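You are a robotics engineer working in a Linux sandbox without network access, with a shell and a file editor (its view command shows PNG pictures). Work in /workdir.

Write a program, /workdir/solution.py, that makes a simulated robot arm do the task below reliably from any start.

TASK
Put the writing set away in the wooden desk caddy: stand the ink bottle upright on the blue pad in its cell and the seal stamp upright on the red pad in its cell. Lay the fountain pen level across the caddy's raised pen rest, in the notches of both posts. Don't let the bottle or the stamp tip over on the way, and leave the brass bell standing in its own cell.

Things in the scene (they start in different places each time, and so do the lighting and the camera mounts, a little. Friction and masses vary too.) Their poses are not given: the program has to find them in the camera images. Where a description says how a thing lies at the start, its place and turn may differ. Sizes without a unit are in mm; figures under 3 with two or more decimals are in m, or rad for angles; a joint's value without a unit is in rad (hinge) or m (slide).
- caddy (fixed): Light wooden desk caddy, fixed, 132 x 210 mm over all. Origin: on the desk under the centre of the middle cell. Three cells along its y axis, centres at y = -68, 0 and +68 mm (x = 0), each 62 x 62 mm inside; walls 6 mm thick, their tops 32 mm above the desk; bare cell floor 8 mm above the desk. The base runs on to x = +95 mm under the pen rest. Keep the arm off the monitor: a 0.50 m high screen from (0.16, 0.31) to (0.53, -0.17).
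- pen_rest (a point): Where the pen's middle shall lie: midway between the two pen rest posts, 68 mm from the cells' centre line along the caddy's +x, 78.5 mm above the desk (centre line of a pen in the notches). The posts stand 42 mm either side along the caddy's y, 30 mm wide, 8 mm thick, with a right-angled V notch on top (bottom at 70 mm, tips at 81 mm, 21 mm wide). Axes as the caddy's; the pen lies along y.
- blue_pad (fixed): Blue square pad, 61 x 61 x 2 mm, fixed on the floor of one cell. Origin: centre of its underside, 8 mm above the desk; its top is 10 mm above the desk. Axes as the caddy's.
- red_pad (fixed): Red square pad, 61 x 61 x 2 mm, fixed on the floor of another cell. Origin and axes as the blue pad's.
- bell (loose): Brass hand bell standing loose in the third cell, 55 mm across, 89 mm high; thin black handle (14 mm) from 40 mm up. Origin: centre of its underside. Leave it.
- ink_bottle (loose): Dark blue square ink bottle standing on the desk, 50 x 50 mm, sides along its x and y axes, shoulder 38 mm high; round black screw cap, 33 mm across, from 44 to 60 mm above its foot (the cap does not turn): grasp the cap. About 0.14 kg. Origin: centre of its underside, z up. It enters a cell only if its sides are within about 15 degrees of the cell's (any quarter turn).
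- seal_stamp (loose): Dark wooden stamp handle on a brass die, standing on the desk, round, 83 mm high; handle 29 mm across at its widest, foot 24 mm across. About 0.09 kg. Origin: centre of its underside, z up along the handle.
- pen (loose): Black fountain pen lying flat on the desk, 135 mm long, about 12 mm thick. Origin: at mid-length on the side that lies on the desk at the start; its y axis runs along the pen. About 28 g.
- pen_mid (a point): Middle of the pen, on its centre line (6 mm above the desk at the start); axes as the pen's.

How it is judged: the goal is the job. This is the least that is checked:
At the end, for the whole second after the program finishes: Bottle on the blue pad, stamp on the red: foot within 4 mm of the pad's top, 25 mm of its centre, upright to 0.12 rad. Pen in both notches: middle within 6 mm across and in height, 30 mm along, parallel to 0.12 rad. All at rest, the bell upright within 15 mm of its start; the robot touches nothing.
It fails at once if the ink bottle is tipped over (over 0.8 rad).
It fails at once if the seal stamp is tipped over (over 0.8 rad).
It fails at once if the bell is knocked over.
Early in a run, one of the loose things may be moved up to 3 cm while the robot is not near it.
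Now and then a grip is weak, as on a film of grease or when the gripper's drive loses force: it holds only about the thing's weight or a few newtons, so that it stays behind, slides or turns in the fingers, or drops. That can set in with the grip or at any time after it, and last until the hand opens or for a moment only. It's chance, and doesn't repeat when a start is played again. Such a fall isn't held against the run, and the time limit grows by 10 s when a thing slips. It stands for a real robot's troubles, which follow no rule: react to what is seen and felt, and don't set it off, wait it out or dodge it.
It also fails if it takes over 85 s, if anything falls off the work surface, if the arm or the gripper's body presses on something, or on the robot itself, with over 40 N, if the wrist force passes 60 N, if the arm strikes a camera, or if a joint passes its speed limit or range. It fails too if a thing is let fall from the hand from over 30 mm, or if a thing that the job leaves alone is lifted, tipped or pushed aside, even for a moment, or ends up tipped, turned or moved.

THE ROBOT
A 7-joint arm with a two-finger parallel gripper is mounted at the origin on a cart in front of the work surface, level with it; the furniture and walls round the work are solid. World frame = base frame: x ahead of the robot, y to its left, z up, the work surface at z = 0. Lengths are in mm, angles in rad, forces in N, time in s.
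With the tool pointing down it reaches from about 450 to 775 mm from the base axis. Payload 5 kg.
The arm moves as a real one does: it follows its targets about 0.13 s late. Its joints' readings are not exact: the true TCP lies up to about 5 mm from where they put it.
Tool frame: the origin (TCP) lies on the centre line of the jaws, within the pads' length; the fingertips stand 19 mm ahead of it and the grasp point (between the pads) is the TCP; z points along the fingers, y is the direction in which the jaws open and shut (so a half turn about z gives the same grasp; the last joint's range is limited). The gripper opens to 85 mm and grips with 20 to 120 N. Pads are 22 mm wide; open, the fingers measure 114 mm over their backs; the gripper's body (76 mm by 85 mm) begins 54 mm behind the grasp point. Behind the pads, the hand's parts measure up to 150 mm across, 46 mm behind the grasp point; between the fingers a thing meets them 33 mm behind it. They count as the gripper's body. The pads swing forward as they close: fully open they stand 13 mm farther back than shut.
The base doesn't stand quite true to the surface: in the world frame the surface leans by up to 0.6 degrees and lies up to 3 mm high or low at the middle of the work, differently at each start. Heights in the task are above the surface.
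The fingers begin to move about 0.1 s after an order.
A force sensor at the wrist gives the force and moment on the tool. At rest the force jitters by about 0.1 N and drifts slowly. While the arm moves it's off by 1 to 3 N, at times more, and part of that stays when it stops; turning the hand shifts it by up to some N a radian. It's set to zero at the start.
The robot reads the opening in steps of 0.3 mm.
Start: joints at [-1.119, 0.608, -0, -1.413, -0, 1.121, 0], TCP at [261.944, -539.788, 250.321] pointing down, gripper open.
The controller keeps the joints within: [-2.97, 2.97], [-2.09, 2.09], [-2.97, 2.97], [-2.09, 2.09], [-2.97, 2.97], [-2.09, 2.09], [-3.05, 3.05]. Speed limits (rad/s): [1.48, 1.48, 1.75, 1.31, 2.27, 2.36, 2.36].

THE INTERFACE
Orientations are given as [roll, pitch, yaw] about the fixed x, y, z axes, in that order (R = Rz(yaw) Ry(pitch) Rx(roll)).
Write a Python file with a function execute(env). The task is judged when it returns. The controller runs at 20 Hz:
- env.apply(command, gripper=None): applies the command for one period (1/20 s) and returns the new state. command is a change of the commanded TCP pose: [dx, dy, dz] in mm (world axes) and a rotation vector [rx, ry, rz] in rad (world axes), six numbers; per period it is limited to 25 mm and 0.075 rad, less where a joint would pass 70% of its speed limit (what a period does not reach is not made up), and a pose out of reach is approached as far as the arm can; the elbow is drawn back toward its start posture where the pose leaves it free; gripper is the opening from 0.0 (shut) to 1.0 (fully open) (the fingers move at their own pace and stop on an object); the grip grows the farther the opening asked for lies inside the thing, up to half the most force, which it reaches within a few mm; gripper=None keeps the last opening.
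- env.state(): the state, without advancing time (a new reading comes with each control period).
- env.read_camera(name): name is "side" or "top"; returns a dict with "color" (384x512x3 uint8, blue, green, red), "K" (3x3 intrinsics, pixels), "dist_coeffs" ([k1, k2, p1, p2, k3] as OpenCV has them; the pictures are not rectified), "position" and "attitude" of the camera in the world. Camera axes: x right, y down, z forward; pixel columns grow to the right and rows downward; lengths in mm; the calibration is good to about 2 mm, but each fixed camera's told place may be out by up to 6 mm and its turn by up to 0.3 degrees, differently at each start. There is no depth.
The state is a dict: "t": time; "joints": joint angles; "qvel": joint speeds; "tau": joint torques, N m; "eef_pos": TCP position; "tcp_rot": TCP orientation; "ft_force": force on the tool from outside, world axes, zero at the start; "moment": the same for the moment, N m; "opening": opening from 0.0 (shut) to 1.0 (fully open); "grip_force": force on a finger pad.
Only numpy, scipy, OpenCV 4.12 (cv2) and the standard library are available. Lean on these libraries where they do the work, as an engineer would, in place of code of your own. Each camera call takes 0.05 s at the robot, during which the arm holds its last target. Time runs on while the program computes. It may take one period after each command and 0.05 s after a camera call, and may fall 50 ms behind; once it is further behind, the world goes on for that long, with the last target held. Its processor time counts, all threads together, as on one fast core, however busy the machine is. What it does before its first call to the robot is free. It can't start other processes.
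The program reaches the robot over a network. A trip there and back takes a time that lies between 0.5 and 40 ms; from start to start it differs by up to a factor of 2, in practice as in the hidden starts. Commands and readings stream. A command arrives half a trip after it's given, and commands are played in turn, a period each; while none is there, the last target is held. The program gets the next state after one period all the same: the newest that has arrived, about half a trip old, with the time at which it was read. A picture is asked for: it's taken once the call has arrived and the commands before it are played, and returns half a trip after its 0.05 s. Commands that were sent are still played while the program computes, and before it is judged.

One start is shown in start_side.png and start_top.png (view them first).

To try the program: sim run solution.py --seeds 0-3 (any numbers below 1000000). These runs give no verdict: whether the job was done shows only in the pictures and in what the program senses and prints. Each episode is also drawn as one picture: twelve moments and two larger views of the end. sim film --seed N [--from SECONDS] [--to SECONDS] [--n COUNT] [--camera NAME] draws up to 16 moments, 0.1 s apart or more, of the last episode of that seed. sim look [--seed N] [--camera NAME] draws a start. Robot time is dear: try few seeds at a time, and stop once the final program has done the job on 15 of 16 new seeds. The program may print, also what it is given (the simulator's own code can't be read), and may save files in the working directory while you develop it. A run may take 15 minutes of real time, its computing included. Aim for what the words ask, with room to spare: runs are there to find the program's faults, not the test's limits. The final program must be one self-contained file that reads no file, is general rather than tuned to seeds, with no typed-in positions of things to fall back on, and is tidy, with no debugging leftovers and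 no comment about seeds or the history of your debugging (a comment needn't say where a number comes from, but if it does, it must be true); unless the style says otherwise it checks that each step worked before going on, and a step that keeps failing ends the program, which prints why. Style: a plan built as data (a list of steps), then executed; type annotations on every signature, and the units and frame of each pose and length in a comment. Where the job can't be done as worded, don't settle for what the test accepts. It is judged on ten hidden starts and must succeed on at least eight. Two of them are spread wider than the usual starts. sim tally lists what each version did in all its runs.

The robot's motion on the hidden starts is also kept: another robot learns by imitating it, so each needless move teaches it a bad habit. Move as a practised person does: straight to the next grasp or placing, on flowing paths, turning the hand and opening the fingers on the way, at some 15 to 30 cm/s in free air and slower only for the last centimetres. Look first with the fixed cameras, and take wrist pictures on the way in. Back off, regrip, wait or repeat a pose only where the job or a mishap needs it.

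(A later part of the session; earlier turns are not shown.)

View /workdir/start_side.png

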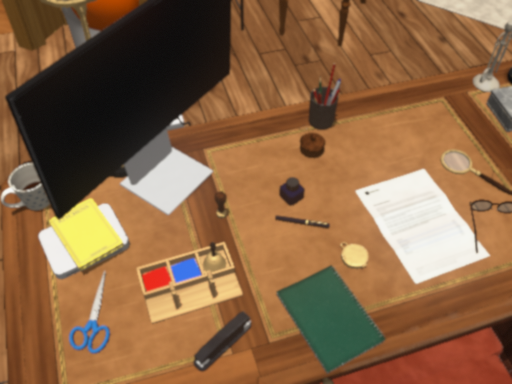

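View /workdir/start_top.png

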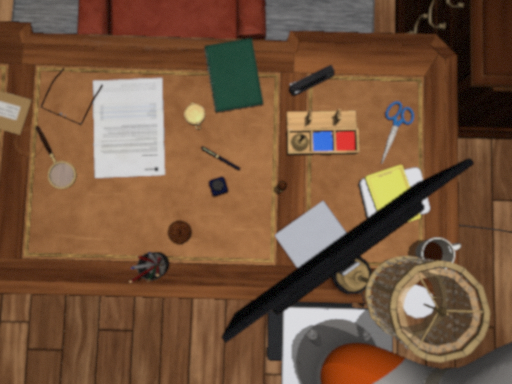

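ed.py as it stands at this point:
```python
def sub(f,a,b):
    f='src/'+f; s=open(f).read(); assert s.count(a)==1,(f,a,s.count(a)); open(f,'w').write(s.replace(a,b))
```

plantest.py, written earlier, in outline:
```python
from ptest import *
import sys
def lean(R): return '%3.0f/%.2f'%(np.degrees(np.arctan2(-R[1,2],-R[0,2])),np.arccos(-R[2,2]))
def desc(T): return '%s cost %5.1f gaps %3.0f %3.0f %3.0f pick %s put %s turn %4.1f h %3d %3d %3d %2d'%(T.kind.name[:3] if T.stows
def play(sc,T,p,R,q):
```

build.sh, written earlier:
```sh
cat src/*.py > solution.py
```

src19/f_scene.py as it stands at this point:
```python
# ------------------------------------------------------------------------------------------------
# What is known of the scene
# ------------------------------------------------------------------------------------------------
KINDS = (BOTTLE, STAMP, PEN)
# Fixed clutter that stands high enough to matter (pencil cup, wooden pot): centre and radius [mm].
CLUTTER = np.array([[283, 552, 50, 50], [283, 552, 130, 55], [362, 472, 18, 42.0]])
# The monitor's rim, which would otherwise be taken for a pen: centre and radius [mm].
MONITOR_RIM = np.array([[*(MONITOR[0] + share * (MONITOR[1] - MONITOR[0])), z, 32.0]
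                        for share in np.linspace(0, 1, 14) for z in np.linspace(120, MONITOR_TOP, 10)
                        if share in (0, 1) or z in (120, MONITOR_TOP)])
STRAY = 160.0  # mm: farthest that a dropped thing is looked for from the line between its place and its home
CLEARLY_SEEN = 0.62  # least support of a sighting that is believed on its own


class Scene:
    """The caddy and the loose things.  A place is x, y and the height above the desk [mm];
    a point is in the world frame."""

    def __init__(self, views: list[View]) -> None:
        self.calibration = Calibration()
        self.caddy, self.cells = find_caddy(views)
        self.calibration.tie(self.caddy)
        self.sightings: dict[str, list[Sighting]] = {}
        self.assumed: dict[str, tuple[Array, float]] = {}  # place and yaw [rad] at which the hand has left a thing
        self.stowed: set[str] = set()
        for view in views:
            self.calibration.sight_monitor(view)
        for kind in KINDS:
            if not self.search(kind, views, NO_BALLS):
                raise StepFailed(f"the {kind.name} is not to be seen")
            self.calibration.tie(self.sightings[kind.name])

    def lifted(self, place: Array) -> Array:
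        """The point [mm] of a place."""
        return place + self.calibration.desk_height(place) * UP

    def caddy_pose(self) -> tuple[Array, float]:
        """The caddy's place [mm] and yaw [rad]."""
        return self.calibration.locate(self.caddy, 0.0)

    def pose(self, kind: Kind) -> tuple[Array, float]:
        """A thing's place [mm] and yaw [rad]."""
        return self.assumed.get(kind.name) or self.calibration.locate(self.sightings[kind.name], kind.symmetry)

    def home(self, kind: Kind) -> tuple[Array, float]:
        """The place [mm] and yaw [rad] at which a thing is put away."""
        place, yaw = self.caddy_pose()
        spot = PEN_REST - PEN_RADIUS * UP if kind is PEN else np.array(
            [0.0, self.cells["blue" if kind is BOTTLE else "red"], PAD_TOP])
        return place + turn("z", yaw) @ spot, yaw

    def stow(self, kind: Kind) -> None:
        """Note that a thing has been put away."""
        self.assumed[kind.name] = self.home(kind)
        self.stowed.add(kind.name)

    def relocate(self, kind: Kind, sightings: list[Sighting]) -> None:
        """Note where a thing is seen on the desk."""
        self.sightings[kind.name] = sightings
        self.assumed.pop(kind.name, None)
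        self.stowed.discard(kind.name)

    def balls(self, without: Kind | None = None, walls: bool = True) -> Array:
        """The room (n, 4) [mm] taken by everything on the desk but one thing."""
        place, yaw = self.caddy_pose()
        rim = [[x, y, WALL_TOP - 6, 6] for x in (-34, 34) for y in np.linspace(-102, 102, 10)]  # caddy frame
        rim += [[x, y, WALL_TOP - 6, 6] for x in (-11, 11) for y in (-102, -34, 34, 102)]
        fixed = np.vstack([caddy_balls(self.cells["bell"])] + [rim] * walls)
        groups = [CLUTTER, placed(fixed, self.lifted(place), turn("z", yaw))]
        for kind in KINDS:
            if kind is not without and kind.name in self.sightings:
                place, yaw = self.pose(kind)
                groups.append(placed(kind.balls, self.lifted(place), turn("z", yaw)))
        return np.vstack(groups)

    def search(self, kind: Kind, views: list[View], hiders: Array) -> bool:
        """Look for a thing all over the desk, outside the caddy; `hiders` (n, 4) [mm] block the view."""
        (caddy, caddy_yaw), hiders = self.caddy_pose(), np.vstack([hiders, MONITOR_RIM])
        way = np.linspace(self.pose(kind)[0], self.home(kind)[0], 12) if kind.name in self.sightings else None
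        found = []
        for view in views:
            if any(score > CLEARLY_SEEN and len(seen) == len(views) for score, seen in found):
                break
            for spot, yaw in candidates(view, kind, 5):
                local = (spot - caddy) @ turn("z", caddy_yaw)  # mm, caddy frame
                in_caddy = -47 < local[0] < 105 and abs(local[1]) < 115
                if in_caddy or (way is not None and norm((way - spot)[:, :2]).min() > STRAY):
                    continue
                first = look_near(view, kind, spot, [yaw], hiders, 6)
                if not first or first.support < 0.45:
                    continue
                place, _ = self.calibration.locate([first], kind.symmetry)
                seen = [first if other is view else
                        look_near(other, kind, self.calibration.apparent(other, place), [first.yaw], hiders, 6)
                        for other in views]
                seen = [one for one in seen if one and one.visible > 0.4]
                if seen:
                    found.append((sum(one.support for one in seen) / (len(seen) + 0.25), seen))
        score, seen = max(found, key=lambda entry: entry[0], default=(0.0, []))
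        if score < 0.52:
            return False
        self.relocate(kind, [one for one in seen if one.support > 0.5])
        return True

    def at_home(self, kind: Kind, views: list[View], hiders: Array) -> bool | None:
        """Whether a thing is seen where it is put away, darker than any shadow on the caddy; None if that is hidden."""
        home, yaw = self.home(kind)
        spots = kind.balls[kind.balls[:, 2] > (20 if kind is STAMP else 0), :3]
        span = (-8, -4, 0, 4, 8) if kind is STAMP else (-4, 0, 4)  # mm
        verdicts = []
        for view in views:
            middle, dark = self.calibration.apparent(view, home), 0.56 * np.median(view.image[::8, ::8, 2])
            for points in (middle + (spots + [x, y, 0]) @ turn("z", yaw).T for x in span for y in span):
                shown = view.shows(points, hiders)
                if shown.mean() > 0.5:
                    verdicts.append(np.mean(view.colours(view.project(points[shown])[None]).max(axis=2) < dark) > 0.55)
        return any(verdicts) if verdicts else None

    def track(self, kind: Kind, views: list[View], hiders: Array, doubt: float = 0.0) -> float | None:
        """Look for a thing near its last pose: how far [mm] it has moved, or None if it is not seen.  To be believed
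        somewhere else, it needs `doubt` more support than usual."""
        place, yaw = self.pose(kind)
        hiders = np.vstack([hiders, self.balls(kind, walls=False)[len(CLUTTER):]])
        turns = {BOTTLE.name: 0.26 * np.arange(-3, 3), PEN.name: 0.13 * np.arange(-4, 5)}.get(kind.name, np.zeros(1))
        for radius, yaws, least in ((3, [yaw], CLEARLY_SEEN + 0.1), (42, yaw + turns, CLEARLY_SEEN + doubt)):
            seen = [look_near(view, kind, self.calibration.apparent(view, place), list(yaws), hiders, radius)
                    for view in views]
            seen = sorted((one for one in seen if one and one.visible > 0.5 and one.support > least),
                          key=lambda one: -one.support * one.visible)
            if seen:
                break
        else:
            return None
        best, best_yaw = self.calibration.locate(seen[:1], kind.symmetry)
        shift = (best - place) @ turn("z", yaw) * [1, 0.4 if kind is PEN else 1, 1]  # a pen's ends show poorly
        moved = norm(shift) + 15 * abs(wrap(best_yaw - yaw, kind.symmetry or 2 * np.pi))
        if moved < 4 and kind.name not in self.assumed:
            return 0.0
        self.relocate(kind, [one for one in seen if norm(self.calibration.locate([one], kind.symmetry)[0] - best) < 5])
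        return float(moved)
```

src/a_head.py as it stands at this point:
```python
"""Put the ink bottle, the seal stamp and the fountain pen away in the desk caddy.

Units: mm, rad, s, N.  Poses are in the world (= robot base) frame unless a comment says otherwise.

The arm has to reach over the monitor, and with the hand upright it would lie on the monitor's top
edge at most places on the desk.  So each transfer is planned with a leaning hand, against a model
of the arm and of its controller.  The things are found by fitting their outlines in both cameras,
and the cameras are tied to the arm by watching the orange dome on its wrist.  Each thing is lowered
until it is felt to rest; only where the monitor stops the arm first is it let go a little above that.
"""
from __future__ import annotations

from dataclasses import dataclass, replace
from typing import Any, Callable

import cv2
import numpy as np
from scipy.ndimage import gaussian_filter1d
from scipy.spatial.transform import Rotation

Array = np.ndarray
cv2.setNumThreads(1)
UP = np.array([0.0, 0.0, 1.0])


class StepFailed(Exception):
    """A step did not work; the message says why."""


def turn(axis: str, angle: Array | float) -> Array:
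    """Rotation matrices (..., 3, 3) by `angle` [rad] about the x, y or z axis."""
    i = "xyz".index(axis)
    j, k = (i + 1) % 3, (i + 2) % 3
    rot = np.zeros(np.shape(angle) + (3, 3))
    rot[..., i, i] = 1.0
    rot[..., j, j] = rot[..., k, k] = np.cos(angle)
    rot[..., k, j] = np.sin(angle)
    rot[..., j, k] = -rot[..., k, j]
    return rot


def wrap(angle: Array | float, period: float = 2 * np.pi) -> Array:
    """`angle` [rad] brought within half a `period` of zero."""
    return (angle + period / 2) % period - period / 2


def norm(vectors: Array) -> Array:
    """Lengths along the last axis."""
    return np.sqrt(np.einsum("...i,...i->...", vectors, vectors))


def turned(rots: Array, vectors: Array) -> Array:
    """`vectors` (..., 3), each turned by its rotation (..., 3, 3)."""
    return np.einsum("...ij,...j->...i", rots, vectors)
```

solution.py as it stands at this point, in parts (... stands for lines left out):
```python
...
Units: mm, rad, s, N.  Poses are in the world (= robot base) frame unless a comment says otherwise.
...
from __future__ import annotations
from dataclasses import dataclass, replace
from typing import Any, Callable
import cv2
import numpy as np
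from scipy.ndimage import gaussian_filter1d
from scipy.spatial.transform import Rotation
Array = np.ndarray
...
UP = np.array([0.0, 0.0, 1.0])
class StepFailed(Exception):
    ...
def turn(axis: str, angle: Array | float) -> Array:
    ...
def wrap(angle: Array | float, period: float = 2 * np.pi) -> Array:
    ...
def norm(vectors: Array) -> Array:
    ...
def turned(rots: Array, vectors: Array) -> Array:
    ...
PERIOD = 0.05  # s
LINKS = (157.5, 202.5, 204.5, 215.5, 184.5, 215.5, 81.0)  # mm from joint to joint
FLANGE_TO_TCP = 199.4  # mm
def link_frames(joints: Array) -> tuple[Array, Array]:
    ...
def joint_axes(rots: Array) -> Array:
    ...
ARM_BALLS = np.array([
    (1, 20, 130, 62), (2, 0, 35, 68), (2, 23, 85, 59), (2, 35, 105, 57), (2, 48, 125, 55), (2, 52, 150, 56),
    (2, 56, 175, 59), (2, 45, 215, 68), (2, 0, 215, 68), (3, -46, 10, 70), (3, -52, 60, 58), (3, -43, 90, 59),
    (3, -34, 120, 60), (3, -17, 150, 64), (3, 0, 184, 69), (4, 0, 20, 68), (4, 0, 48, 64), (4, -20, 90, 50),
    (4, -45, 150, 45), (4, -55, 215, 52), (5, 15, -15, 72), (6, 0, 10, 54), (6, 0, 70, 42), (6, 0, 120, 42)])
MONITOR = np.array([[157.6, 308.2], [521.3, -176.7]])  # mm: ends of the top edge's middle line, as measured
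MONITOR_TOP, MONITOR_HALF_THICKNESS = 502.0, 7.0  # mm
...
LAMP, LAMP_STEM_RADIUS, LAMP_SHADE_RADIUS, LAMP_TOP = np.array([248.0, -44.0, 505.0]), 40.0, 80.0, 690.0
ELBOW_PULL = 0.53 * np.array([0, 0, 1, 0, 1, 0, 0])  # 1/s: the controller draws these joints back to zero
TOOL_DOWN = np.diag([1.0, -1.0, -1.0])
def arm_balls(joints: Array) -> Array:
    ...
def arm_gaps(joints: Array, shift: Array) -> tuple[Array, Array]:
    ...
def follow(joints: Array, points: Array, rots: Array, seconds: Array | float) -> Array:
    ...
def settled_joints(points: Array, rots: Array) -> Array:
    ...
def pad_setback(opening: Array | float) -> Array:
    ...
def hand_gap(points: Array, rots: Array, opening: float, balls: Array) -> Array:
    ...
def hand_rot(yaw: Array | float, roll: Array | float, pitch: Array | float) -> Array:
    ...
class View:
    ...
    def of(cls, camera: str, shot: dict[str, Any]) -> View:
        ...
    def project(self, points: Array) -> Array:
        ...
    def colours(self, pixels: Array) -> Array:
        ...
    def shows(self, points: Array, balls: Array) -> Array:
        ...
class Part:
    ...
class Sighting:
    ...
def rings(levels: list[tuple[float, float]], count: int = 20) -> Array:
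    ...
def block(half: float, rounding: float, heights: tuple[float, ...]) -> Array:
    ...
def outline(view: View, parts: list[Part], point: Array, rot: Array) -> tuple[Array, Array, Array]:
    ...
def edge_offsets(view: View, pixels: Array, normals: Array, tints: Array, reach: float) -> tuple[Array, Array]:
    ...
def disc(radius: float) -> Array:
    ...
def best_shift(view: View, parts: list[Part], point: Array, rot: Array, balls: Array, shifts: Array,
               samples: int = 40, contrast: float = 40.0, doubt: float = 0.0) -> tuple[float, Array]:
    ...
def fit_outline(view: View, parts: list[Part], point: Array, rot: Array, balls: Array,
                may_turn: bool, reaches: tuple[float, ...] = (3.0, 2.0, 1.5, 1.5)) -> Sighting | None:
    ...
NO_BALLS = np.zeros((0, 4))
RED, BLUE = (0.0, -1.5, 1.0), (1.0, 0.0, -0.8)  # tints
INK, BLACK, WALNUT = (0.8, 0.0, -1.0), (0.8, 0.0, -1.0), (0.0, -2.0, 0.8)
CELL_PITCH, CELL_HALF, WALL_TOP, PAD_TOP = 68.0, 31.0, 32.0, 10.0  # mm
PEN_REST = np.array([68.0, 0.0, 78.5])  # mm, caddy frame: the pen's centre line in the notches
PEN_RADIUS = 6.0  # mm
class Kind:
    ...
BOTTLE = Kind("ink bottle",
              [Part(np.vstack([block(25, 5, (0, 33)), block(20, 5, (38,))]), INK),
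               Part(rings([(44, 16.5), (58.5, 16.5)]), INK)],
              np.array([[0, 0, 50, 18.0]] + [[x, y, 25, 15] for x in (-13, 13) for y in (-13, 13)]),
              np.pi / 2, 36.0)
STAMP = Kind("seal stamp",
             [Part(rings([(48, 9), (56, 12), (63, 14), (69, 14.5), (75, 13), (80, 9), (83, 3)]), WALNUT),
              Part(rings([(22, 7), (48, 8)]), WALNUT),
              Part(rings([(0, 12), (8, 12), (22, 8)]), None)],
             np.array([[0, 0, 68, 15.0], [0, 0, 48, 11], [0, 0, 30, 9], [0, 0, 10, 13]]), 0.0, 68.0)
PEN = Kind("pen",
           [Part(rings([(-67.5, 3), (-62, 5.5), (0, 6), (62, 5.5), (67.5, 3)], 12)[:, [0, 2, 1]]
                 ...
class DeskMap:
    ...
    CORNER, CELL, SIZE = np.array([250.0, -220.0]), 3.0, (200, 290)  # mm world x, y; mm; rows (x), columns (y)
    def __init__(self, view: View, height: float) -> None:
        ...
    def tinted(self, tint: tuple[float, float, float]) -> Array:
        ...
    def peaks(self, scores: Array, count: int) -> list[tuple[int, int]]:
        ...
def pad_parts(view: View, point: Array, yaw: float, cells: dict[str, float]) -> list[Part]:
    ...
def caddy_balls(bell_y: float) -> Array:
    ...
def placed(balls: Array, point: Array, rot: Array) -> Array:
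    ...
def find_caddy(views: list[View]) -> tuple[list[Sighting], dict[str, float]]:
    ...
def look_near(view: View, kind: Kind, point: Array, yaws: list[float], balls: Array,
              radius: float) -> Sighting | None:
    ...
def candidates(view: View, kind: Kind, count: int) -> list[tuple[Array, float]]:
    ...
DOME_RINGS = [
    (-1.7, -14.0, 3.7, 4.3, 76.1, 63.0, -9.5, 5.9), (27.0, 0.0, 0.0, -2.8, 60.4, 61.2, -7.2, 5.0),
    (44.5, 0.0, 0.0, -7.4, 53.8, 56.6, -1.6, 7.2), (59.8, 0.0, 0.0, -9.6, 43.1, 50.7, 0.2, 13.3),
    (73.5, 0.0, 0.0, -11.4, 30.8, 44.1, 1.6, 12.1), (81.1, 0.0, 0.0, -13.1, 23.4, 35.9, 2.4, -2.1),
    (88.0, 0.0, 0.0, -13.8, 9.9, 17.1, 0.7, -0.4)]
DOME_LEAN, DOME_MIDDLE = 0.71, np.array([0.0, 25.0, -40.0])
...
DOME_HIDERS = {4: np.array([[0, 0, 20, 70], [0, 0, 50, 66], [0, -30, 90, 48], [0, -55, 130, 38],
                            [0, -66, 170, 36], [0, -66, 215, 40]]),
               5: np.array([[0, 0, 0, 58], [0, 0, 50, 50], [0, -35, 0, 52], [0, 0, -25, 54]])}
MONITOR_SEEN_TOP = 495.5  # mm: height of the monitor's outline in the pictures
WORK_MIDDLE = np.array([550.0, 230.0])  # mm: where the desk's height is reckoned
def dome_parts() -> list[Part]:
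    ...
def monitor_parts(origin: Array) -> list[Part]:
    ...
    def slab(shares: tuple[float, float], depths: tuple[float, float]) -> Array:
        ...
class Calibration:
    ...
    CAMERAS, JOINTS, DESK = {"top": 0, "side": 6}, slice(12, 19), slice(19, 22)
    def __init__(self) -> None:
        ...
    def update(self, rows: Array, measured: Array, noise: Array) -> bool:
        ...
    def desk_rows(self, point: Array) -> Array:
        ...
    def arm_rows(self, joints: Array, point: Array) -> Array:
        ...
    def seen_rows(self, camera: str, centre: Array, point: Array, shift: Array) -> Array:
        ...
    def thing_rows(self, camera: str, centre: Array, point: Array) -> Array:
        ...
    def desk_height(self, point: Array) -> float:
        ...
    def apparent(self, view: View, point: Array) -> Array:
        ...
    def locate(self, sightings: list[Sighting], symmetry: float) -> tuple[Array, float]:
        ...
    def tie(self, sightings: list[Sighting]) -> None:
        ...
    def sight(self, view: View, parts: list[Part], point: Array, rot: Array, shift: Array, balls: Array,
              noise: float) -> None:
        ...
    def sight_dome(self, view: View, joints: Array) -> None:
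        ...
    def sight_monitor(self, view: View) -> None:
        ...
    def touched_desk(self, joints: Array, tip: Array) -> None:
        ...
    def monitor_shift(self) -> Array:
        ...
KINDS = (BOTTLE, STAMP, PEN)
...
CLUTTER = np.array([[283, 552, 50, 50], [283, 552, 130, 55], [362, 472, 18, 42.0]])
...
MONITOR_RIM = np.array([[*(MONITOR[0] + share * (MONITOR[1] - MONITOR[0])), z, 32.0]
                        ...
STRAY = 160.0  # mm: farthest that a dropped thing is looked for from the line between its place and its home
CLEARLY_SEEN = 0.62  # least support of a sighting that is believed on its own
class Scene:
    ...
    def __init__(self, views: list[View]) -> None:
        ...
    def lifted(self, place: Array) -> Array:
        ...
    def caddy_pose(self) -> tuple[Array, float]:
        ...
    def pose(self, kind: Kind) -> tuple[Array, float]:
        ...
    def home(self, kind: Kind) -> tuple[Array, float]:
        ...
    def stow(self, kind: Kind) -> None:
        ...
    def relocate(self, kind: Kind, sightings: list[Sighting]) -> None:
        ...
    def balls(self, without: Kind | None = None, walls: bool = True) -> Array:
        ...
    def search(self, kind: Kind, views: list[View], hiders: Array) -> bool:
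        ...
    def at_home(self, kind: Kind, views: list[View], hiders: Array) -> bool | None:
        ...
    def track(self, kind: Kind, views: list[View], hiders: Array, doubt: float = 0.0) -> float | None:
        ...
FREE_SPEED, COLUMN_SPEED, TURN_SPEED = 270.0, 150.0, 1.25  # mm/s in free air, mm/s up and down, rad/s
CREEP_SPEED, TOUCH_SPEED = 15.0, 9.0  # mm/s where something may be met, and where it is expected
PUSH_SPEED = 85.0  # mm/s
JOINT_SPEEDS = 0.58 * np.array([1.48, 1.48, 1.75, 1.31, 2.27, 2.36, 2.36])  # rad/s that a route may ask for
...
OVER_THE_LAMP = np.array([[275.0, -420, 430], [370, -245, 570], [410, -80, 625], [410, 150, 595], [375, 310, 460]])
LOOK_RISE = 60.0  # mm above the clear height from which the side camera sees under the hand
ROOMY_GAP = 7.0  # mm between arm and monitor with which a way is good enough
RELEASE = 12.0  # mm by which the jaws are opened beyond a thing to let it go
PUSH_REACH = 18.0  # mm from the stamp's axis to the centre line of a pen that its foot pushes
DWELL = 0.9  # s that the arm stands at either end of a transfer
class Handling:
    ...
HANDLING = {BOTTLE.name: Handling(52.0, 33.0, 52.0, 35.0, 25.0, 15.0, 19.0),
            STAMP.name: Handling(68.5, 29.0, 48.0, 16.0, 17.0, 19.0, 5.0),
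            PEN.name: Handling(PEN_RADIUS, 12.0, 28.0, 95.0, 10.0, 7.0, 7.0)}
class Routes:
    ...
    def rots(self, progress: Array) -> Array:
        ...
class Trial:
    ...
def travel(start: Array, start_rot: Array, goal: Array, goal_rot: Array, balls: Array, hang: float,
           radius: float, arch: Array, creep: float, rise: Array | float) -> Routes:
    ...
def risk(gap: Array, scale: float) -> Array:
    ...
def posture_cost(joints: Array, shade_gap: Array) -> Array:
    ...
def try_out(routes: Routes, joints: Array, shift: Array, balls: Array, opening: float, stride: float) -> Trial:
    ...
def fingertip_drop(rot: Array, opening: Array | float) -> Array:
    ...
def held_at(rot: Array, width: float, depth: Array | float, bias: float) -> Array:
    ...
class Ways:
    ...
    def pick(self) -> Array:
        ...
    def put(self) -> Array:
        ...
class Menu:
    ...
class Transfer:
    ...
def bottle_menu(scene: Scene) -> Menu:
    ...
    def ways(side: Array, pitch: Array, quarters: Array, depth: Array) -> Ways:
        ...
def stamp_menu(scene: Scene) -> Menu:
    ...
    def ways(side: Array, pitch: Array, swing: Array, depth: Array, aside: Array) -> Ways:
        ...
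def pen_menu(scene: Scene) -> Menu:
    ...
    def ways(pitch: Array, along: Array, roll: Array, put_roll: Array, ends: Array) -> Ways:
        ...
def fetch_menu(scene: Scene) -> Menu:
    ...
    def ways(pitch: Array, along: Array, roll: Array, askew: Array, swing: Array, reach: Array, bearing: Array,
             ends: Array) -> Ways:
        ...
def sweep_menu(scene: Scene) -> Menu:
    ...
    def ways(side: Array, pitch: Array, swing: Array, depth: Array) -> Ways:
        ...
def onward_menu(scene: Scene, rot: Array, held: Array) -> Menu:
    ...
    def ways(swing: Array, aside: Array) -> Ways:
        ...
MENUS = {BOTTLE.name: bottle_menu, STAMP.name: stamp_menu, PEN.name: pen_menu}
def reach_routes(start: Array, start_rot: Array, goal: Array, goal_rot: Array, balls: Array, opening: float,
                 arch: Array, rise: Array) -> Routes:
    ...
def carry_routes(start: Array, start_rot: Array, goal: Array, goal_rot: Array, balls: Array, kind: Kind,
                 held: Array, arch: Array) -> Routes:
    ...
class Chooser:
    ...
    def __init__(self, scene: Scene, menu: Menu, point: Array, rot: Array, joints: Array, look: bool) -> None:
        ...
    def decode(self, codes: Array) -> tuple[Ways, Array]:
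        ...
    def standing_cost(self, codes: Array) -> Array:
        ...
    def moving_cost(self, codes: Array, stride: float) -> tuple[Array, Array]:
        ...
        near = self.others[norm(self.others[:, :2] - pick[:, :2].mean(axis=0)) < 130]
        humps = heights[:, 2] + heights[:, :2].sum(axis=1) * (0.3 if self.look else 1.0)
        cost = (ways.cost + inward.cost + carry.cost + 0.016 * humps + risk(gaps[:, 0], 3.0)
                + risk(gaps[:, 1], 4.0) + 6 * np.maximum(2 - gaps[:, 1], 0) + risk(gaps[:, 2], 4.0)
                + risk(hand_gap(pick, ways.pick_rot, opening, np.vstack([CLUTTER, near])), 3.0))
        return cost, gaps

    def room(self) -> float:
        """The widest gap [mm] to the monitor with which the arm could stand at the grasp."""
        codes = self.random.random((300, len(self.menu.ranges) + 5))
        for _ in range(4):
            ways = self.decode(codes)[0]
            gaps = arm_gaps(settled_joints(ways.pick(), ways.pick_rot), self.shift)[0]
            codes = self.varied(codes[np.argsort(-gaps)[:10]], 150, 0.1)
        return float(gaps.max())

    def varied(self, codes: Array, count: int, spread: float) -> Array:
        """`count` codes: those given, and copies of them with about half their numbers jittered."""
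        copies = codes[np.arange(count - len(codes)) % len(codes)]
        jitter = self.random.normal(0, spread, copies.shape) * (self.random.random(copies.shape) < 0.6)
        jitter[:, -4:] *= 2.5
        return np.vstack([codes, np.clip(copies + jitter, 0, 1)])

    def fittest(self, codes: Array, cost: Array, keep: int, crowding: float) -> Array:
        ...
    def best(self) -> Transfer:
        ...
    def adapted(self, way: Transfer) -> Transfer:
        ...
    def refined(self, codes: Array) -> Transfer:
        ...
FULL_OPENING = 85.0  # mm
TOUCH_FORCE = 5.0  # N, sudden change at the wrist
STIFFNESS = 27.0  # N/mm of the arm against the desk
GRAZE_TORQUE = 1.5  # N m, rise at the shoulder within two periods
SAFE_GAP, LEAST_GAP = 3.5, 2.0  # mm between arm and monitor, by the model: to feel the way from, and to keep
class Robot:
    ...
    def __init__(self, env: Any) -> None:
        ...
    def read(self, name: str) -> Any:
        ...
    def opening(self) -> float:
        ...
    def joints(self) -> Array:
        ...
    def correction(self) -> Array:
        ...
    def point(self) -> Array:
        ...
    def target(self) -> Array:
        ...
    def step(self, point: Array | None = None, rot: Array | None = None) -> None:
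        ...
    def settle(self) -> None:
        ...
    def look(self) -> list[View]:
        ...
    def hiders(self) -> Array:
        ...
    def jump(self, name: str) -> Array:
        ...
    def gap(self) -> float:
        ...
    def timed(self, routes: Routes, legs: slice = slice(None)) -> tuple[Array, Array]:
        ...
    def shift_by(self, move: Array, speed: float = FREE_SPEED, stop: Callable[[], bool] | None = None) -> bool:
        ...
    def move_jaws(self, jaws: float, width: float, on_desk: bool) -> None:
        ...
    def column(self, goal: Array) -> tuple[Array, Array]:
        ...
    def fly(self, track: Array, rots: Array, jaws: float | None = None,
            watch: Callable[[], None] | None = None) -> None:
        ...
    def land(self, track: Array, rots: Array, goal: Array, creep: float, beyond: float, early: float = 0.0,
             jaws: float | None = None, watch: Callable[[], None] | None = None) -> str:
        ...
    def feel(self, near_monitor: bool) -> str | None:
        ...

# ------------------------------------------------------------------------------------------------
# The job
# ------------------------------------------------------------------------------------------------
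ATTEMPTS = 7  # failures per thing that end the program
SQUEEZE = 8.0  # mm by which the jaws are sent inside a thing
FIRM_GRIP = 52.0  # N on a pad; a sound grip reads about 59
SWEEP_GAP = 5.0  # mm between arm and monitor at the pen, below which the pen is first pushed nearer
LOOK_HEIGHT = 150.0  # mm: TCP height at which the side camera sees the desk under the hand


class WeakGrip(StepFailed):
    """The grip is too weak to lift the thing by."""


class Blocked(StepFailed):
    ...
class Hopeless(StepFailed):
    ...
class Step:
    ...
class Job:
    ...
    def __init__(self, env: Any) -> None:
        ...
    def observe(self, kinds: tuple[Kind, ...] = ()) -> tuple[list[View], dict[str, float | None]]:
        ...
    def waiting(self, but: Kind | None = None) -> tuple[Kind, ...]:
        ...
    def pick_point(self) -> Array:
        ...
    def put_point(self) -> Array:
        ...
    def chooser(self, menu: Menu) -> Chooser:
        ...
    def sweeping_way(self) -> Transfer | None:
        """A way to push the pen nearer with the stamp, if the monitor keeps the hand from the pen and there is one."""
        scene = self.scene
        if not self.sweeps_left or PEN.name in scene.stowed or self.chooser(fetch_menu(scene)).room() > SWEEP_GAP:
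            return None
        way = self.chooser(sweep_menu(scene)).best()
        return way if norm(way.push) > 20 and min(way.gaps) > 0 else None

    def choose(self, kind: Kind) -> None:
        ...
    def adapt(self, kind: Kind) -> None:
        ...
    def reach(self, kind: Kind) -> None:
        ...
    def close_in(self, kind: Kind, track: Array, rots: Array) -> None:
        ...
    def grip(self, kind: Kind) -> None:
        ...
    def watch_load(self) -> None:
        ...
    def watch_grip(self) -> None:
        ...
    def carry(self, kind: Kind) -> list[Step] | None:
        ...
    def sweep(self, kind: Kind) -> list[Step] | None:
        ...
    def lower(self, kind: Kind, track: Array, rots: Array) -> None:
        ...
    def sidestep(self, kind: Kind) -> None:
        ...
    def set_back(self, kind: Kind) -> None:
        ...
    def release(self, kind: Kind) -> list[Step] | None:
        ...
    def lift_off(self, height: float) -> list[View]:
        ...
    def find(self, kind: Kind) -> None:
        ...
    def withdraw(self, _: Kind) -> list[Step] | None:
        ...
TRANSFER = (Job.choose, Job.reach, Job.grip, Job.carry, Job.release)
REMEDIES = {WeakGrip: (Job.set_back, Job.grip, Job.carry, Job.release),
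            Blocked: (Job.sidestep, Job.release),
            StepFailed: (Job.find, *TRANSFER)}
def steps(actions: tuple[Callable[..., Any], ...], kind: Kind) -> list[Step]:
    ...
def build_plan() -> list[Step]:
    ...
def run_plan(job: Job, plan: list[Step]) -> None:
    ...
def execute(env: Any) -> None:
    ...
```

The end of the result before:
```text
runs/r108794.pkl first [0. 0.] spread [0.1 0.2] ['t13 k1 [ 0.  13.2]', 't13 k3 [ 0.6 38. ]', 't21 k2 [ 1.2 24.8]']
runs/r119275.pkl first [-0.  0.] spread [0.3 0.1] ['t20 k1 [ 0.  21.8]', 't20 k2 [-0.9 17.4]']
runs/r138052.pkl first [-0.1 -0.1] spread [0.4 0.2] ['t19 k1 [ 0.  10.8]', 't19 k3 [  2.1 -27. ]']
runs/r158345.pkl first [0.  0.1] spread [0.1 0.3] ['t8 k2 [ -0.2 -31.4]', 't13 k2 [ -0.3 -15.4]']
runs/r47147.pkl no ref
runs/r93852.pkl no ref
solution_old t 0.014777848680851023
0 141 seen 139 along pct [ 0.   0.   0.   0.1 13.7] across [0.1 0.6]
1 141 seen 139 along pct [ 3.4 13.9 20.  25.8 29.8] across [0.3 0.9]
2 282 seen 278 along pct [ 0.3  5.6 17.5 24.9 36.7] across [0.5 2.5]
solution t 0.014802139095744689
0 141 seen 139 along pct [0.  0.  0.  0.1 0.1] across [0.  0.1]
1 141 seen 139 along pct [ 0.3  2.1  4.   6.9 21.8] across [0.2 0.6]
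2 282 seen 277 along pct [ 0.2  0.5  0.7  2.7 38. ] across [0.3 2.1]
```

```bash
cd /workdir && cat > x27.py <<'E'
exec(open('x26.py').read().split('ims=[]')[0])
import solution as S
A=rd('r158345'); C=[r for r in A if r[0]=='c']; sc=calib(A,9); sc.search(PEN,[View.of(r[1],r[2]) for r in C[2:4]],hid(sc,C[2][3])); p,y=sc.pose(PEN); rot=turn('z',y)
P=[r for r in C if round(r[3]['t'])==8]; V=[View.of(r[1],r[2]) for r in P]; H=hid(sc,P[0][3])
rng=np.random.default_rng(1); ln=S.look_near; L=[]
def f(v,*a):
    s=ln(v,*a); L.append((v.camera,a[-1],s and ((s.point-sc.calibration.apparent(v,p))@rot).round(1),s and round(s.support,2),s and round(s.yaw-y,2))); return s
S.look_near=f
for i in range(60):
    a=rng.uniform(0,6.28); d=np.array([np.cos(a),np.sin(a),0])*rng.uniform(10,30); s=copy.deepcopy(sc); L.clear()
    s.sightings['pen']=[replace(x,point=x.point+d) for x in s.sightings['pen']]; s.track(PEN,V,H); e=(s.pose(PEN)[0]-p)@rot
    if norm(e)>6: print(d@rot,e,L)
E
OMP_NUM_THREADS=1 python3 x27.py
```

```text
[-18.25  16.35   0.  ] [ -0.13 -31.2    0.  ] [('top', 3, array([ -0.1, -31.2,   0. ]), 0.74, np.float64(-0.0)), ('side', 3, None, None, None)]
```

```bash
cd /workdir && python3 - <<'E'
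from ed import sub
sub('f_scene.py','''            seen = sorted((one for one in seen if one and one.visible > 0.5 and one.support > least),
                          key=lambda one: -one.support * one.visible)
''','''            seen = sorted((one for one in seen if one and one.visible > 0.5 and one.support > least
                           and norm(self.calibration.locate([one], kind.symmetry)[0] - place) < 2 * radius),
                          key=lambda one: -one.support * one.visible)
''')
sub('a_head.py','''until it is felt to rest; only where the monitor stops the arm first is it let go a little above that.
''','''until it is felt to rest; only where the monitor stops the arm first is it let go a little above that.
A pen that lies far out is first laid nearer, or, if the hand cannot get to it, pushed nearer with the stamp.
''')
E
sh build.sh; OMP_NUM_THREADS=1 python3 x25.py | grep -v '\[\]$'
cat > x28.py <<'E'
from plantest import *
import copy,sys
D=starts(); rng=np.random.default_rng(int(sys.argv[1]))
def pol(r,b): return np.array([r*np.cos(b),r*np.sin(b),0])
for i in range(22):
    d=D[rng.integers(len(D))]; sc=Scene([View.of(c,d[c]) for c in ('top','side')])
    c=np.array([rng.uniform(495,675),rng.uniform(-20,245),0]); cy=rng.uniform(-.15,.48); sc.caddy_pose=lambda c=c,cy=cy:(c,cy)
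    pts=[]
    for K in KINDS:
        while True:
            p=np.array([rng.uniform(*{BOTTLE.name:(300,590),STAMP.name:(300,640),PEN.name:(455,705)}[K.name]),rng.uniform(150,530),0]); y=rng.uniform(0,np.pi)
            l=(p-c)@turn('z',cy); m=75 if K is PEN else 55
            if 430<norm(p)<735 and not(-37-m<l[0]<95+m and abs(l[1])<105+m) and all(norm(p-q)>115 for q in pts) and norm(p[:2]-[362,472])>100 and norm(p[:2]-[440,130])>110: break
        pts.append(p); sc.assumed[K.name]=(p,y)
    q=U.Q0.copy();p=np.array([261.9,-539.8,250.3]);R=hand_rot(-1.119,0,0); out=[]
    for K in KINDS:
        ch=lambda m:Chooser(sc,m,p,R,q,K is BOTTLE)
        if K is STAMP and (room:=ch(fetch_menu(sc)).room())<5:
            T=ch(sweep_menu(sc)).best(); ok=norm(T.push)>20 and min(T.gaps)>0; out.append('SWEEP room %.0f push %.0f %s '%(room,norm(T.push),ok)+desc(T))
            if ok: sc.assumed['pen']=(sc.pose(PEN)[0]+T.push,sc.pose(PEN)[1])
        T=ch(MENUS[K.name](sc)).best(); s=desc(T)
        if K is PEN and T.cost>26:
            F=ch(fetch_menu(sc)).best(); s+=' | '+desc(F)[:32]
        if min(T.gaps)<2 or T.cost>35: out.append(s+' at %s home %s'%(sc.pose(K)[0][:2].round(),sc.home(K)[0][:2].round()))
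        p,R,q=play(sc,T,p,R,q); sc.stow(K)
    print(sys.argv[1],i,'caddy',c[:2].round(),'%.2f'%cy,*['\n      '+o for o in out],flush=True)
E
for s in 1 2 3; do OMP_NUM_THREADS=1 python3 x28.py $s > /tmp/w$s.txt & done; wait; cat /tmp/w?.txt
```

```text
runs/r108794.pkl first [0. 0.] spread [0.1 0.2] ['t13 k1 [ 0.  13.2]', 't13 k3 [ 0.6 38. ]', 't21 k2 [ 1.2 24.8]']
runs/r114613.pkl first [ 0. -0.] spread [0.3 0.5] ['t8 k1 [ 0.  24.8]', 't12 k1 [-0.  22.7]', 't20 k1 [-0.  19.3]']
runs/r119275.pkl first [-0.  0.] spread [0.3 0.1] ['t20 k1 [ 0.  21.8]']
runs/r138052.pkl first [-0.1 -0.1] spread [0.4 0.2] ['t19 k1 [ 0.  10.8]', 't19 k3 [  2.1 -27. ]']
runs/r158345.pkl first [0.  0.1] spread [0.1 0.3] ['t13 k2 [ -0.3 -15.4]']
runs/r47147.pkl no ref
runs/r93852.pkl no ref
solution_old t 0.013987716186170115
0 141 seen 139 along pct [ 0.   0.   0.   0.1 13.7] across [0.1 0.6]
1 141 seen 139 along pct [ 3.4 13.9 20.  25.8 29.8] across [0.3 0.9]
2 282 seen 278 along pct [ 0.3  5.6 17.5 24.9 36.7] across [0.5 2.5]
solution t 0.03035636248758844
0 141 seen 139 along pct [0.  0.  0.  0.1 0.1] across [0.  0.1]
1 141 seen 139 along pct [ 0.2  2.9  4.7 12.8 24.8] across [0.2 0.5]
2 282 seen 277 along pct [ 0.1  0.4  0.6  1.9 38. ] across [0.3 2.1]
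Still running in the background as job /tmp/bash_jobs.1000/b4355cf18e72 (pid 4650).
```

```bash
kill -- -$(cat /tmp/bash_jobs.1000/b4355cf18e72/pid); pkill -f x28.py; cd /workdir && cat /tmp/w?.txt; python3 - <<'E'
from ed import sub
sub('f_scene.py','''            seen = sorted((one for one in seen if one and one.visible > 0.5 and one.support > least
                           and norm(self.calibration.locate([one], kind.symmetry)[0] - place) < 2 * radius),
                          key=lambda one: -one.support * one.visible)
            if seen:
''','''            seen = sorted((one for one in seen if one and one.visible > 0.5 and one.support > least),
                          key=lambda one: -one.support * one.visible)
            if seen and norm(self.calibration.locate(seen[:1], kind.symmetry)[0] - place) < 2 * radius:
''')
E
sh build.sh; OMP_NUM_THREADS=1 timeout 600 python3 x25.py | grep -v '\[\]$'
```

```text
1 0 caddy [666.  18.] 0.45
1 1 caddy [519.  87.] -0.02
1 2 caddy [573. 210.] 0.25
1 3 caddy [565.  45.] 0.26
1 4 caddy [623.  34.] 0.45
1 5 caddy [540.  49.] -0.14
1 6 caddy [514. 237.] 0.11 
      pen cost  91.2 gaps  10  -3   7 pick -162/0.42 put 146/0.54 turn -1.2 h 101   8  32  0 | FET cost  72.3 gaps  14  -1   8  at [695. 226.] home [581. 244.]
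1 7 caddy [516. 130.] 0.31 
      pen cost 352.6 gaps   3 -15   4 pick -117/0.37 put 144/0.27 turn  2.9 h 133  34  65  6 | FET cost  97.0 gaps   7  -3   4  at [556. 474.] home [580. 150.]
1 8 caddy [573.  37.] 0.15 
      pen cost 127.2 gaps  16  -6   8 pick -152/0.33 put 136/0.17 turn -0.8 h  24   0  33  0 | FET cost  18.1 gaps  10   5  12  at [650. 310.] home [641.  47.]
1 9 caddy [523. 116.] -0.01
1 10 caddy [609.  35.] 0.06
1 11 caddy [500.  39.] 0.25
1 12 caddy [641.   9.] 0.16
1 13 caddy [615. 103.] 0.21
1 14 caddy [514. -10.] 0.27 
      SWEEP room -6 push 100 True FET cost  17.6 gaps  16  32   4 pick 128/0.44 put -175/0.44 turn  1.0 h  15   0  42  0 
      sea cost  24.4 gaps  13  17   0 pick 140/0.58 put  78/0.58 turn -1.1 h  19   3  15  0 at [508. 286.] home [532. -75.] 
      pen cost  34.5 gaps   6   3   1 pick 157/0.35 put  65/0.24 turn  0.1 h  49  33  28  0 | FET cost  12.4 gaps   6   9  16  at [594. 204.] home [579.   8.]
1 15 caddy [608.  62.] 0.20
1 16 caddy [610.  68.] -0.02
1 17 caddy [508. 183.] 0.45 
      pen cost  74.5 gaps  16  -3  19 pick -151/0.32 put 174/0.22 turn -0.4 h  15   7  15  1 | FET cost  29.3 gaps  11   2   7  at [656. 283.] home [569. 213.]
1 18 caddy [515.  15.] 0.12 
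      SWEEP room -1 push 100 True FET cost  11.6 gaps  19  27  11 pick 172/0.48 put -176/0.48 turn  0.2 h  21   0  38  0
1 19 caddy [526. 136.] -0.15
1 20 caddy [539. 136.] 0.01
1 21 caddy [532.  28.] 0.39
2 0 caddy [549. 196.] -0.09
2 1 caddy [669.  40.] 0.28
2 2 caddy [514. -19.] 0.42 
      ink cost  70.8 gaps  15   4  -4 pick  98/0.58 put  76/0.58 turn -0.4 h 113  66  43 19 at [495. 228.] home [542. -81.]
2 3 caddy [659. 175.] 0.41
2 4 caddy [643. 101.] 0.02
2 5 caddy [578.  43.] -0.05
2 6 caddy [577. 171.] 0.20 
      SWEEP room -3 push 45 True FET cost   8.1 gaps  24  25  12 pick -155/0.52 put -149/0.52 turn  0.1 h  15   4  23  0
2 7 caddy [545.  74.] 0.04
2 8 caddy [577. 103.] 0.35
2 9 caddy [649. 186.] 0.23 
      pen cost  62.6 gaps  10  -1   3 pick -145/0.30 put -160/0.45 turn -0.2 h  21   2  38  0 | FET cost  19.9 gaps  16   6  11  at [595. 367.] home [716. 202.]
2 10 caddy [604.  94.] 0.07
2 11 caddy [567.  19.] 0.10 
      pen cost 188.2 gaps   5  -1 -10 pick -99/0.39 put 132/0.40 turn  2.7 h 235   0 155  2 | FET cost  13.7 gaps  15   9  15  at [549. 403.] home [635.  26.]
2 12 caddy [633. 151.] 0.21 
      SWEEP room -3 push 60 True FET cost  10.5 gaps  13  18  10 pick -139/0.47 put -145/0.47 turn -0.1 h  21  17  17  0
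2 13 caddy [535. 232.] -0.08
2 14 caddy [558. 227.] 0.02 
      pen cost 109.4 gaps  26  -3  -2 pick -167/0.35 put 147/0.47 turn -2.4 h  37   1 155  7 | FET cost  13.6 gaps  18  10  12  at [586. 412.] home [626. 229.]
2 15 caddy [665. 148.] 0.22
2 16 caddy [517.  89.] 0.23
2 17 caddy [546. 114.] 0.09
2 18 caddy [512.  17.] 0.11 
      ink cost  39.9 gaps   7  13  -0 pick 169/0.56 put  53/0.56 turn -2.0 h  19  65  19 18 at [487. 411.] home [519. -50.]
2 19 caddy [507. 156.] 0.24 
      pen cost 146.9 gaps  21  -7  19 pick -143/0.30 put  20/0.13 turn -0.5 h  57   3  15  0 | FET cost  22.7 gaps  14   3  11  at [520. 488.] home [573. 172.]
2 20 caddy [648.  88.] 0.30
2 21 caddy [597. 103.] -0.14
3 0 caddy [538. 192.] 0.22 
      pen cost 123.1 gaps  24  -6  26 pick -152/0.40 put 147/0.38 turn -1.0 h  15   0  26  0 | FET cost  19.0 gaps  13   4  11  at [615. 395.] home [604. 207.]
3 1 caddy [559. 171.] -0.10 
      SWEEP room 2 push 25 True FET cost   5.1 gaps  21  25  13 pick  90/0.46 put -162/0.46 turn  1.9 h  15   7  15  0
3 2 caddy [662. 221.] -0.14 
      pen cost  75.2 gaps  11  -1  -0 pick -144/0.36 put -165/0.54 turn -0.2 h  15   6  21  4 | FET cost  21.4 gaps  12   3   6  at [502. 528.] home [729. 212.]
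3 3 caddy [619. 213.] -0.00
3 4 caddy [555. 173.] -0.15
3 5 caddy [601. 160.] 0.36
3 6 caddy [511. 195.] 0.24
3 7 caddy [665.  28.] 0.01 
      ink cost  45.7 gaps   9   4   0 pick  88/0.41 put 119/0.41 turn  0.5 h 170 187 155 19 at [447. 343.] home [666. -40.] 
      pen cost 114.1 gaps  10  -3  -2 pick -122/0.35 put 158/0.52 turn -1.6 h  36   1 155  2 | FET cost  13.6 gaps   9   9  11  at [614. 379.] home [733.  29.]
3 8 caddy [513. 151.] -0.02
3 9 caddy [580. 214.] 0.15
3 10 caddy [518. 162.] -0.12
3 11 caddy [517. 183.] 0.21
3 12 caddy [624.  98.] 0.42
runs/r108794.pkl first [0. 0.] spread [0.1 0.2] ['t13 k1 [ 0.  13.2]', 't13 k3 [ 0.6 38. ]', 't21 k2 [ 1.2 24.8]']
runs/r119275.pkl first [-0.  0.] spread [0.3 0.1] ['t20 k1 [ 0.  21.8]']
runs/r138052.pkl first [-0.1 -0.1] spread [0.4 0.2] ['t19 k1 [ 0.  10.8]', 't19 k3 [  2.1 -27. ]']
runs/r158345.pkl first [0.  0.1] spread [0.1 0.3] ['t13 k2 [ -0.3 -15.4]']
runs/r47147.pkl no ref
runs/r93852.pkl no ref
solution_old t 0.017164282602836877
0 141 seen 139 along pct [ 0.   0.   0.   0.1 13.7] across [0.1 0.6]
1 141 seen 139 along pct [ 3.4 13.9 20.  25.8 29.8] across [0.3 0.9]
2 282 seen 278 along pct [ 0.3  5.6 17.5 24.9 36.7] across [0.5 2.5]
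solution t 0.03699934579255301
0 141 seen 139 along pct [0.  0.  0.  0.1 0.1] across [0.  0.1]
1 141 seen 139 along pct [ 0.2  2.1  4.   6.9 21.8] across [0.2 0.5]
2 282 seen 277 along pct [ 0.1  0.4  0.6  1.9 38. ] across [0.3 2.1]
```

```bash
cd /workdir && cat > x29.py <<'E'
from plantest import *
D=starts(); d=D[0]; sc=Scene([View.of(c,d[c]) for c in ('top','side')])
c=np.array([530,120,0.]); sc.caddy_pose=lambda:(c,.2); sc.assumed[STAMP.name]=(np.array([400,350,0.]),0); sc.stow(BOTTLE); sc.stow(STAMP)
p=sc.home(STAMP)[0]+[0,0,75]; R=hand_rot(2,0,.4); q=settled_joints(p[None],R[None])[0]
for pen in ((556,474),(610,400),(670,290),(520,480),(655,260)):
  for rel in (0,.3,.6,.9,1.3,-.3,-.6,-.9):
    sc.assumed['pen']=(np.array([*pen,0.]),np.arctan2(pen[1],pen[0])+rel); m=fetch_menu(sc); lo,hi=np.transpose(m.ranges)
    room=Chooser(sc,m,p,R,q,False).room(); T=Chooser(sc,m,p,R,q,False).best()
    print(pen,rel,'room %.1f'%room,desc(T),(lo+T.code[:-5]*(hi-lo))[:4].round(2),'push %.0f'%norm(sweep_menu(sc).push))
E
OMP_NUM_THREADS=1 timeout 300 python3 x29.py
```

```text
(556, 474) 0 room 7.7 FET cost 117.1 gaps   3  -5   6 pick -148/0.44 put 172/0.44 turn -0.7 h  35   0  16  0 [ 0.32 13.2  -0.3   0.7 ] push 100
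(556, 474) 0.3 room 9.7 FET cost  28.9 gaps   4   2  10 pick -142/0.41 put 178/0.41 turn -0.7 h  91  20  15  0 [ 0.31 46.17 -0.27  0.54] push 100
(556, 474) 0.6 room 16.9 FET cost  23.0 gaps   5   5   9 pick -139/0.35 put -163/0.35 turn -0.4 h 161  65  40  0 [ 0.22 50.   -0.28  0.1 ] push 100
(556, 474) 0.9 room 15.9 FET cost  17.8 gaps   4   7  14 pick -151/0.33 put 172/0.33 turn -0.6 h 103  45  31  0 [ 0.28 49.53 -0.18 -0.09] push 100
(556, 474) 1.3 room 17.7 FET cost  15.3 gaps   4   7  10 pick -146/0.32 put -164/0.32 turn -0.3 h  97  15  21  0 [ 0.31 47.59 -0.05  0.01] push 100
(556, 474) -0.3 room 21.7 FET cost  98.9 gaps   5  -3   6 pick -137/0.53 put -145/0.53 turn -0.1 h  62  58  60  0 [  0.44 -14.57   0.3   -0.67] push 100
(556, 474) -0.6 room 8.4 FET cost  64.5 gaps   3  -0   3 pick -136/0.44 put -175/0.44 turn -0.7 h  44 197  78  0 [ 0.34 23.06  0.29 -0.22] push 100
(556, 474) -0.9 room 13.0 FET cost  26.0 gaps   6   4   9 pick -130/0.35 put -124/0.35 turn  0.1 h  92  21  23  0 [ 0.21 49.39  0.28  0.42] push 100
(610, 400) 0 room -4.0 FET cost 103.5 gaps   5  -3   5 pick -129/0.52 put -128/0.52 turn  0.0 h  90 167  17  0 [  0.43 -27.51   0.3   -0.7 ] push 100
(610, 400) 0.3 room 6.4 FET cost  61.7 gaps   2   0   4 pick -141/0.46 put -169/0.46 turn -0.5 h  30   7  26  0 [ 0.35 36.34 -0.3   0.7 ] push 100
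(610, 400) 0.6 room 12.7 FET cost  25.8 gaps   5   4  10 pick -141/0.40 put -179/0.40 turn -0.7 h 194   6  27  0 [ 0.26 50.   -0.3   0.24] push 100
(610, 400) 0.9 room 14.0 FET cost  20.1 gaps   5   7  12 pick -142/0.36 put -175/0.36 turn -0.6 h 223   4  15  0 [ 0.25 50.   -0.27 -0.06] push 100
(610, 400) 1.3 room 13.9 FET cost  22.0 gaps   3   6  10 pick -142/0.37 put -171/0.37 turn -0.5 h 124  65  20  0 [ 0.34 38.   -0.15 -0.03] push 100
(610, 400) -0.3 room 3.0 FET cost 122.6 gaps   1  -4   1 pick -132/0.51 put -161/0.51 turn -0.5 h  83  37  19  0 [ 0.43 -5.2   0.3  -0.45] push 100
(610, 400) -0.6 room 6.2 FET cost  62.8 gaps   2   0   2 pick -133/0.37 put -142/0.37 turn -0.2 h  44 155  22  0 [ 0.21 49.72  0.3   0.21] push 100
(610, 400) -0.9 room 9.1 FET cost  35.1 gaps   5   3   7 pick -136/0.33 put -151/0.33 turn -0.3 h  72  51  47  0 [ 0.15 50.    0.3   0.62] push 100
(670, 290) 0 room -7.9 FET cost 131.8 gaps   2  -5   5 pick -143/0.48 put -144/0.48 turn -0.0 h  35 106  27  0 [  0.39 -31.3    0.3   -0.7 ] push 80
(670, 290) 0.3 room -2.8 FET cost  74.6 gaps   2  -1   4 pick -145/0.41 put -180/0.41 turn -0.6 h  43 110  15  0 [ 0.29 50.   -0.3   0.7 ] push 95
(670, 290) 0.6 room 6.7 FET cost  40.9 gaps   2   2   7 pick -149/0.39 put -172/0.39 turn -0.4 h  47 144  23  0 [ 0.33 48.8  -0.2   0.57] push 90
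(670, 290) 0.9 room 7.4 FET cost  26.0 gaps   3   5  10 pick -153/0.37 put -175/0.37 turn -0.4 h  69  78  36  0 [ 0.25 47.5  -0.28 -0.08] push 95
(670, 290) 1.3 room 8.2 FET cost  29.5 gaps   5   3  10 pick -155/0.38 put 172/0.38 turn -0.6 h 208 120  15  0 [ 0.33 36.35 -0.19 -0.19] push 100
(670, 290) -0.3 room -4.5 FET cost 162.6 gaps   1  -6   1 pick -147/0.54 put -171/0.54 turn -0.4 h  27  15  52  0 [  0.47 -25.62   0.28  -0.6 ] push 100
(670, 290) -0.6 room 1.1 FET cost 108.2 gaps   4  -4   1 pick -150/0.46 put 175/0.46 turn -0.6 h 116  99  19  0 [ 0.38 13.68  0.27 -0.27] push 90
(670, 290) -0.9 room 2.1 FET cost  50.2 gaps   5   1   8 pick -154/0.33 put 179/0.33 turn -0.5 h  80  97  51  0 [ 0.14 50.    0.3   0.51] push 100
(520, 480) 0 room 11.4 FET cost  25.6 gaps   6   5  12 pick -129/0.38 put -151/0.38 turn -0.4 h 113   0  15  0 [  0.28 -39.64   0.26  -0.69] push 65
(520, 480) 0.3 room 18.0 FET cost  19.0 gaps   7   8  16 pick -147/0.36 put -173/0.36 turn -0.4 h 208   0  15  0 [ 0.21 33.63 -0.29  0.17] push 100
(520, 480) 0.6 room 19.2 FET cost  13.8 gaps   7   7   9 pick -169/0.38 put 174/0.38 turn -0.3 h  50  15  45  0 [ 0.35 23.99 -0.15  0.02] push 100
(520, 480) 0.9 room 21.1 FET cost  14.2 gaps   6  15  17 pick -141/0.31 put -178/0.31 turn -0.6 h 198   0  29  0 [ 0.26 40.36 -0.17  0.03] push 100
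(520, 480) 1.3 room 21.6 FET cost  12.3 gaps   8   8  11 pick -131/0.31 put -150/0.31 turn -0.3 h  44  68  25  0 [ 0.3  31.77 -0.07  0.16] push 100
(520, 480) -0.3 room 14.5 FET cost  24.4 gaps   5   4  12 pick -131/0.42 put -168/0.42 turn -0.6 h  51  45  22  0 [  0.3  -17.04   0.3   -0.4 ] push 75
(520, 480) -0.6 room 26.0 FET cost  20.9 gaps   5   5  13 pick -134/0.32 put -140/0.32 turn -0.1 h 141   6  30  0 [ 0.19 31.45  0.26 -0.01] push 90
(520, 480) -0.9 room 17.6 FET cost  16.2 gaps   6  10  10 pick -129/0.28 put -153/0.28 turn -0.4 h  75  34  21  0 [ 0.21 50.    0.19  0.22] push 85
(655, 260) 0 room 0.4 FET cost  59.2 gaps   4  -0  13 pick -155/0.37 put 176/0.37 turn -0.5 h  67  22  69  0 [ 0.21 16.36 -0.3   0.7 ] push 50
(655, 260) 0.3 room 5.7 FET cost  27.9 gaps   5   4  11 pick -155/0.38 put 179/0.38 turn -0.4 h 175   4  24  0 [ 0.3  48.34 -0.23  0.7 ] push 60
(655, 260) 0.6 room 7.5 FET cost  23.4 gaps   5   7  14 pick -155/0.32 put -178/0.32 turn -0.4 h 191  20  40  0 [ 0.21 50.   -0.24  0.2 ] push 60
(655, 260) 0.9 room 8.5 FET cost  21.3 gaps   5   7  16 pick -162/0.30 put -177/0.30 turn -0.3 h 223   4  32  0 [ 0.23 46.91 -0.2  -0.09] push 60
(655, 260) 1.3 room 8.7 FET cost  21.1 gaps   6   6  12 pick -160/0.33 put 168/0.33 turn -0.6 h  35 185  30  0 [ 0.32 42.51  0.08  0.49] push 100
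(655, 260) -0.3 room 1.2 FET cost  48.6 gaps   4   0   8 pick -151/0.44 put -172/0.44 turn -0.4 h  33  11  15  0 [  0.33 -16.05   0.3   -0.44] push 30
(655, 260) -0.6 room 1.5 FET cost  51.3 gaps   6   0   9 pick -155/0.34 put -151/0.34 turn  0.1 h  91 198  30  0 [ 0.17 17.53  0.3   0.13] push 20
(655, 260) -0.9 room 3.8 FET cost  37.8 gaps   3   1  10 pick -157/0.35 put -171/0.35 turn -0.2 h  19   0  15  0 [ 0.21 20.14  0.28  0.28] push 55
```

```bash
cd /workdir && python3 - <<'E'
from ed import sub
import re
s=open('src/g_plan.py').read(); a=s.index('    def room(self)'); b=s.index('    def varied(self'); open('src/g_plan.py','w').write(s[:a]+s[b:])
sub('i_job.py','''        scene = self.scene
        if not self.sweeps_left or PEN.name in scene.stowed or self.chooser(fetch_menu(scene)).room() > SWEEP_GAP:
            return None
        way = self.chooser(sweep_menu(scene)).best()
        return way if norm(way.push) > 20 and min(way.gaps) > 0 else None
''','''        scene, pen = self.scene, self.scene.pose(PEN)[0]
        if not self.sweeps_left or PEN.name in scene.stowed or norm(pen) < FAR_OUT:
            return None
        menu = sweep_menu(scene)
        if norm(pen) - norm(pen + menu.push) < 15 or self.chooser(fetch_menu(scene)).best().gaps[1] > SAFE_GAP:
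            return None
        way = self.chooser(menu).best()
        return way if min(way.gaps) > 0 else None
''')
sub('i_job.py','''SWEEP_GAP = 5.0  # mm between arm and monitor at the pen, below which the pen is first pushed nearer
''','''FAR_OUT = 685.0  # mm from the base axis, beyond which the monitor may keep the hand from the pen
''')
E
sh build.sh; awk 'length>120' solution.py; sed -n '/^def sweep_menu/,/^MENUS/p' solution.py
```

```text
def sweep_menu(scene: Scene) -> Menu:
    """A pen beyond the hand's reach is pushed nearer with the stamp's foot: the tall stamp keeps the arm higher."""
    (pen, yaw), stowing, balls = scene.pose(PEN), stamp_menu(scene), scene.balls(PEN)
    across, along = turn("z", yaw).T[:2]
    across = across * np.sign(across @ turn("z", -0.3) @ -pen)  # inward, and if anything away from the caddy
    lengths = np.arange(0, 101, 5)  # mm
    swept = scene.lifted(pen) + lengths[:, None, None] * across + np.linspace(-65, 65, 9)[:, None] * along
    room = (norm(swept[:, :, None, :2] - balls[:, :2]) - balls[:, 3]).min(axis=(1, 2))
    push = across * lengths[max(np.cumprod(room > 25).sum() - 1, 0)]
    behind = scene.lifted(pen - (PUSH_REACH + 8) * across) + HANDLING[STAMP.name].grip_height * UP

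    def ways(side: Array, pitch: Array, swing: Array, depth: Array) -> Ways:
        way = replace(stowing.ways(side, pitch, swing, depth, 0 * side), put_spot=np.tile(behind, (len(side), 1)))
        end_gap = arm_gaps(settled_joints(way.put() + push, way.put_rot), scene.calibration.monitor_shift())[0]
        return replace(way, cost=way.cost + risk(end_gap, 4.0))

    return Menu(STAMP, [(2.4, 4.2), *stowing.ranges[1:4]], ways, stows=False, push=push)


def onward_menu(scene: Scene, rot: Array, held: Array) -> Menu:
    """The stamp is in the hand already, whose rotation is `rot`, at `held` [mm, tool frame]."""
    stowing = stamp_menu(scene)

    def ways(swing: Array, aside: Array) -> Ways:
        zeros = np.zeros(len(swing))
        return replace(stowing.ways(zeros, zeros, zeros, zeros + 20, aside), pick_rot=turn("z", zeros) @ rot,
                       put_rot=turn("z", swing) @ rot, held=np.tile(held, (len(swing), 1)))

    return Menu(STAMP, [(-3.0, 1.0), stowing.ranges[4]], ways)


MENUS = {BOTTLE.name: bottle_menu, STAMP.name: stamp_menu, PEN.name: pen_menu}
```

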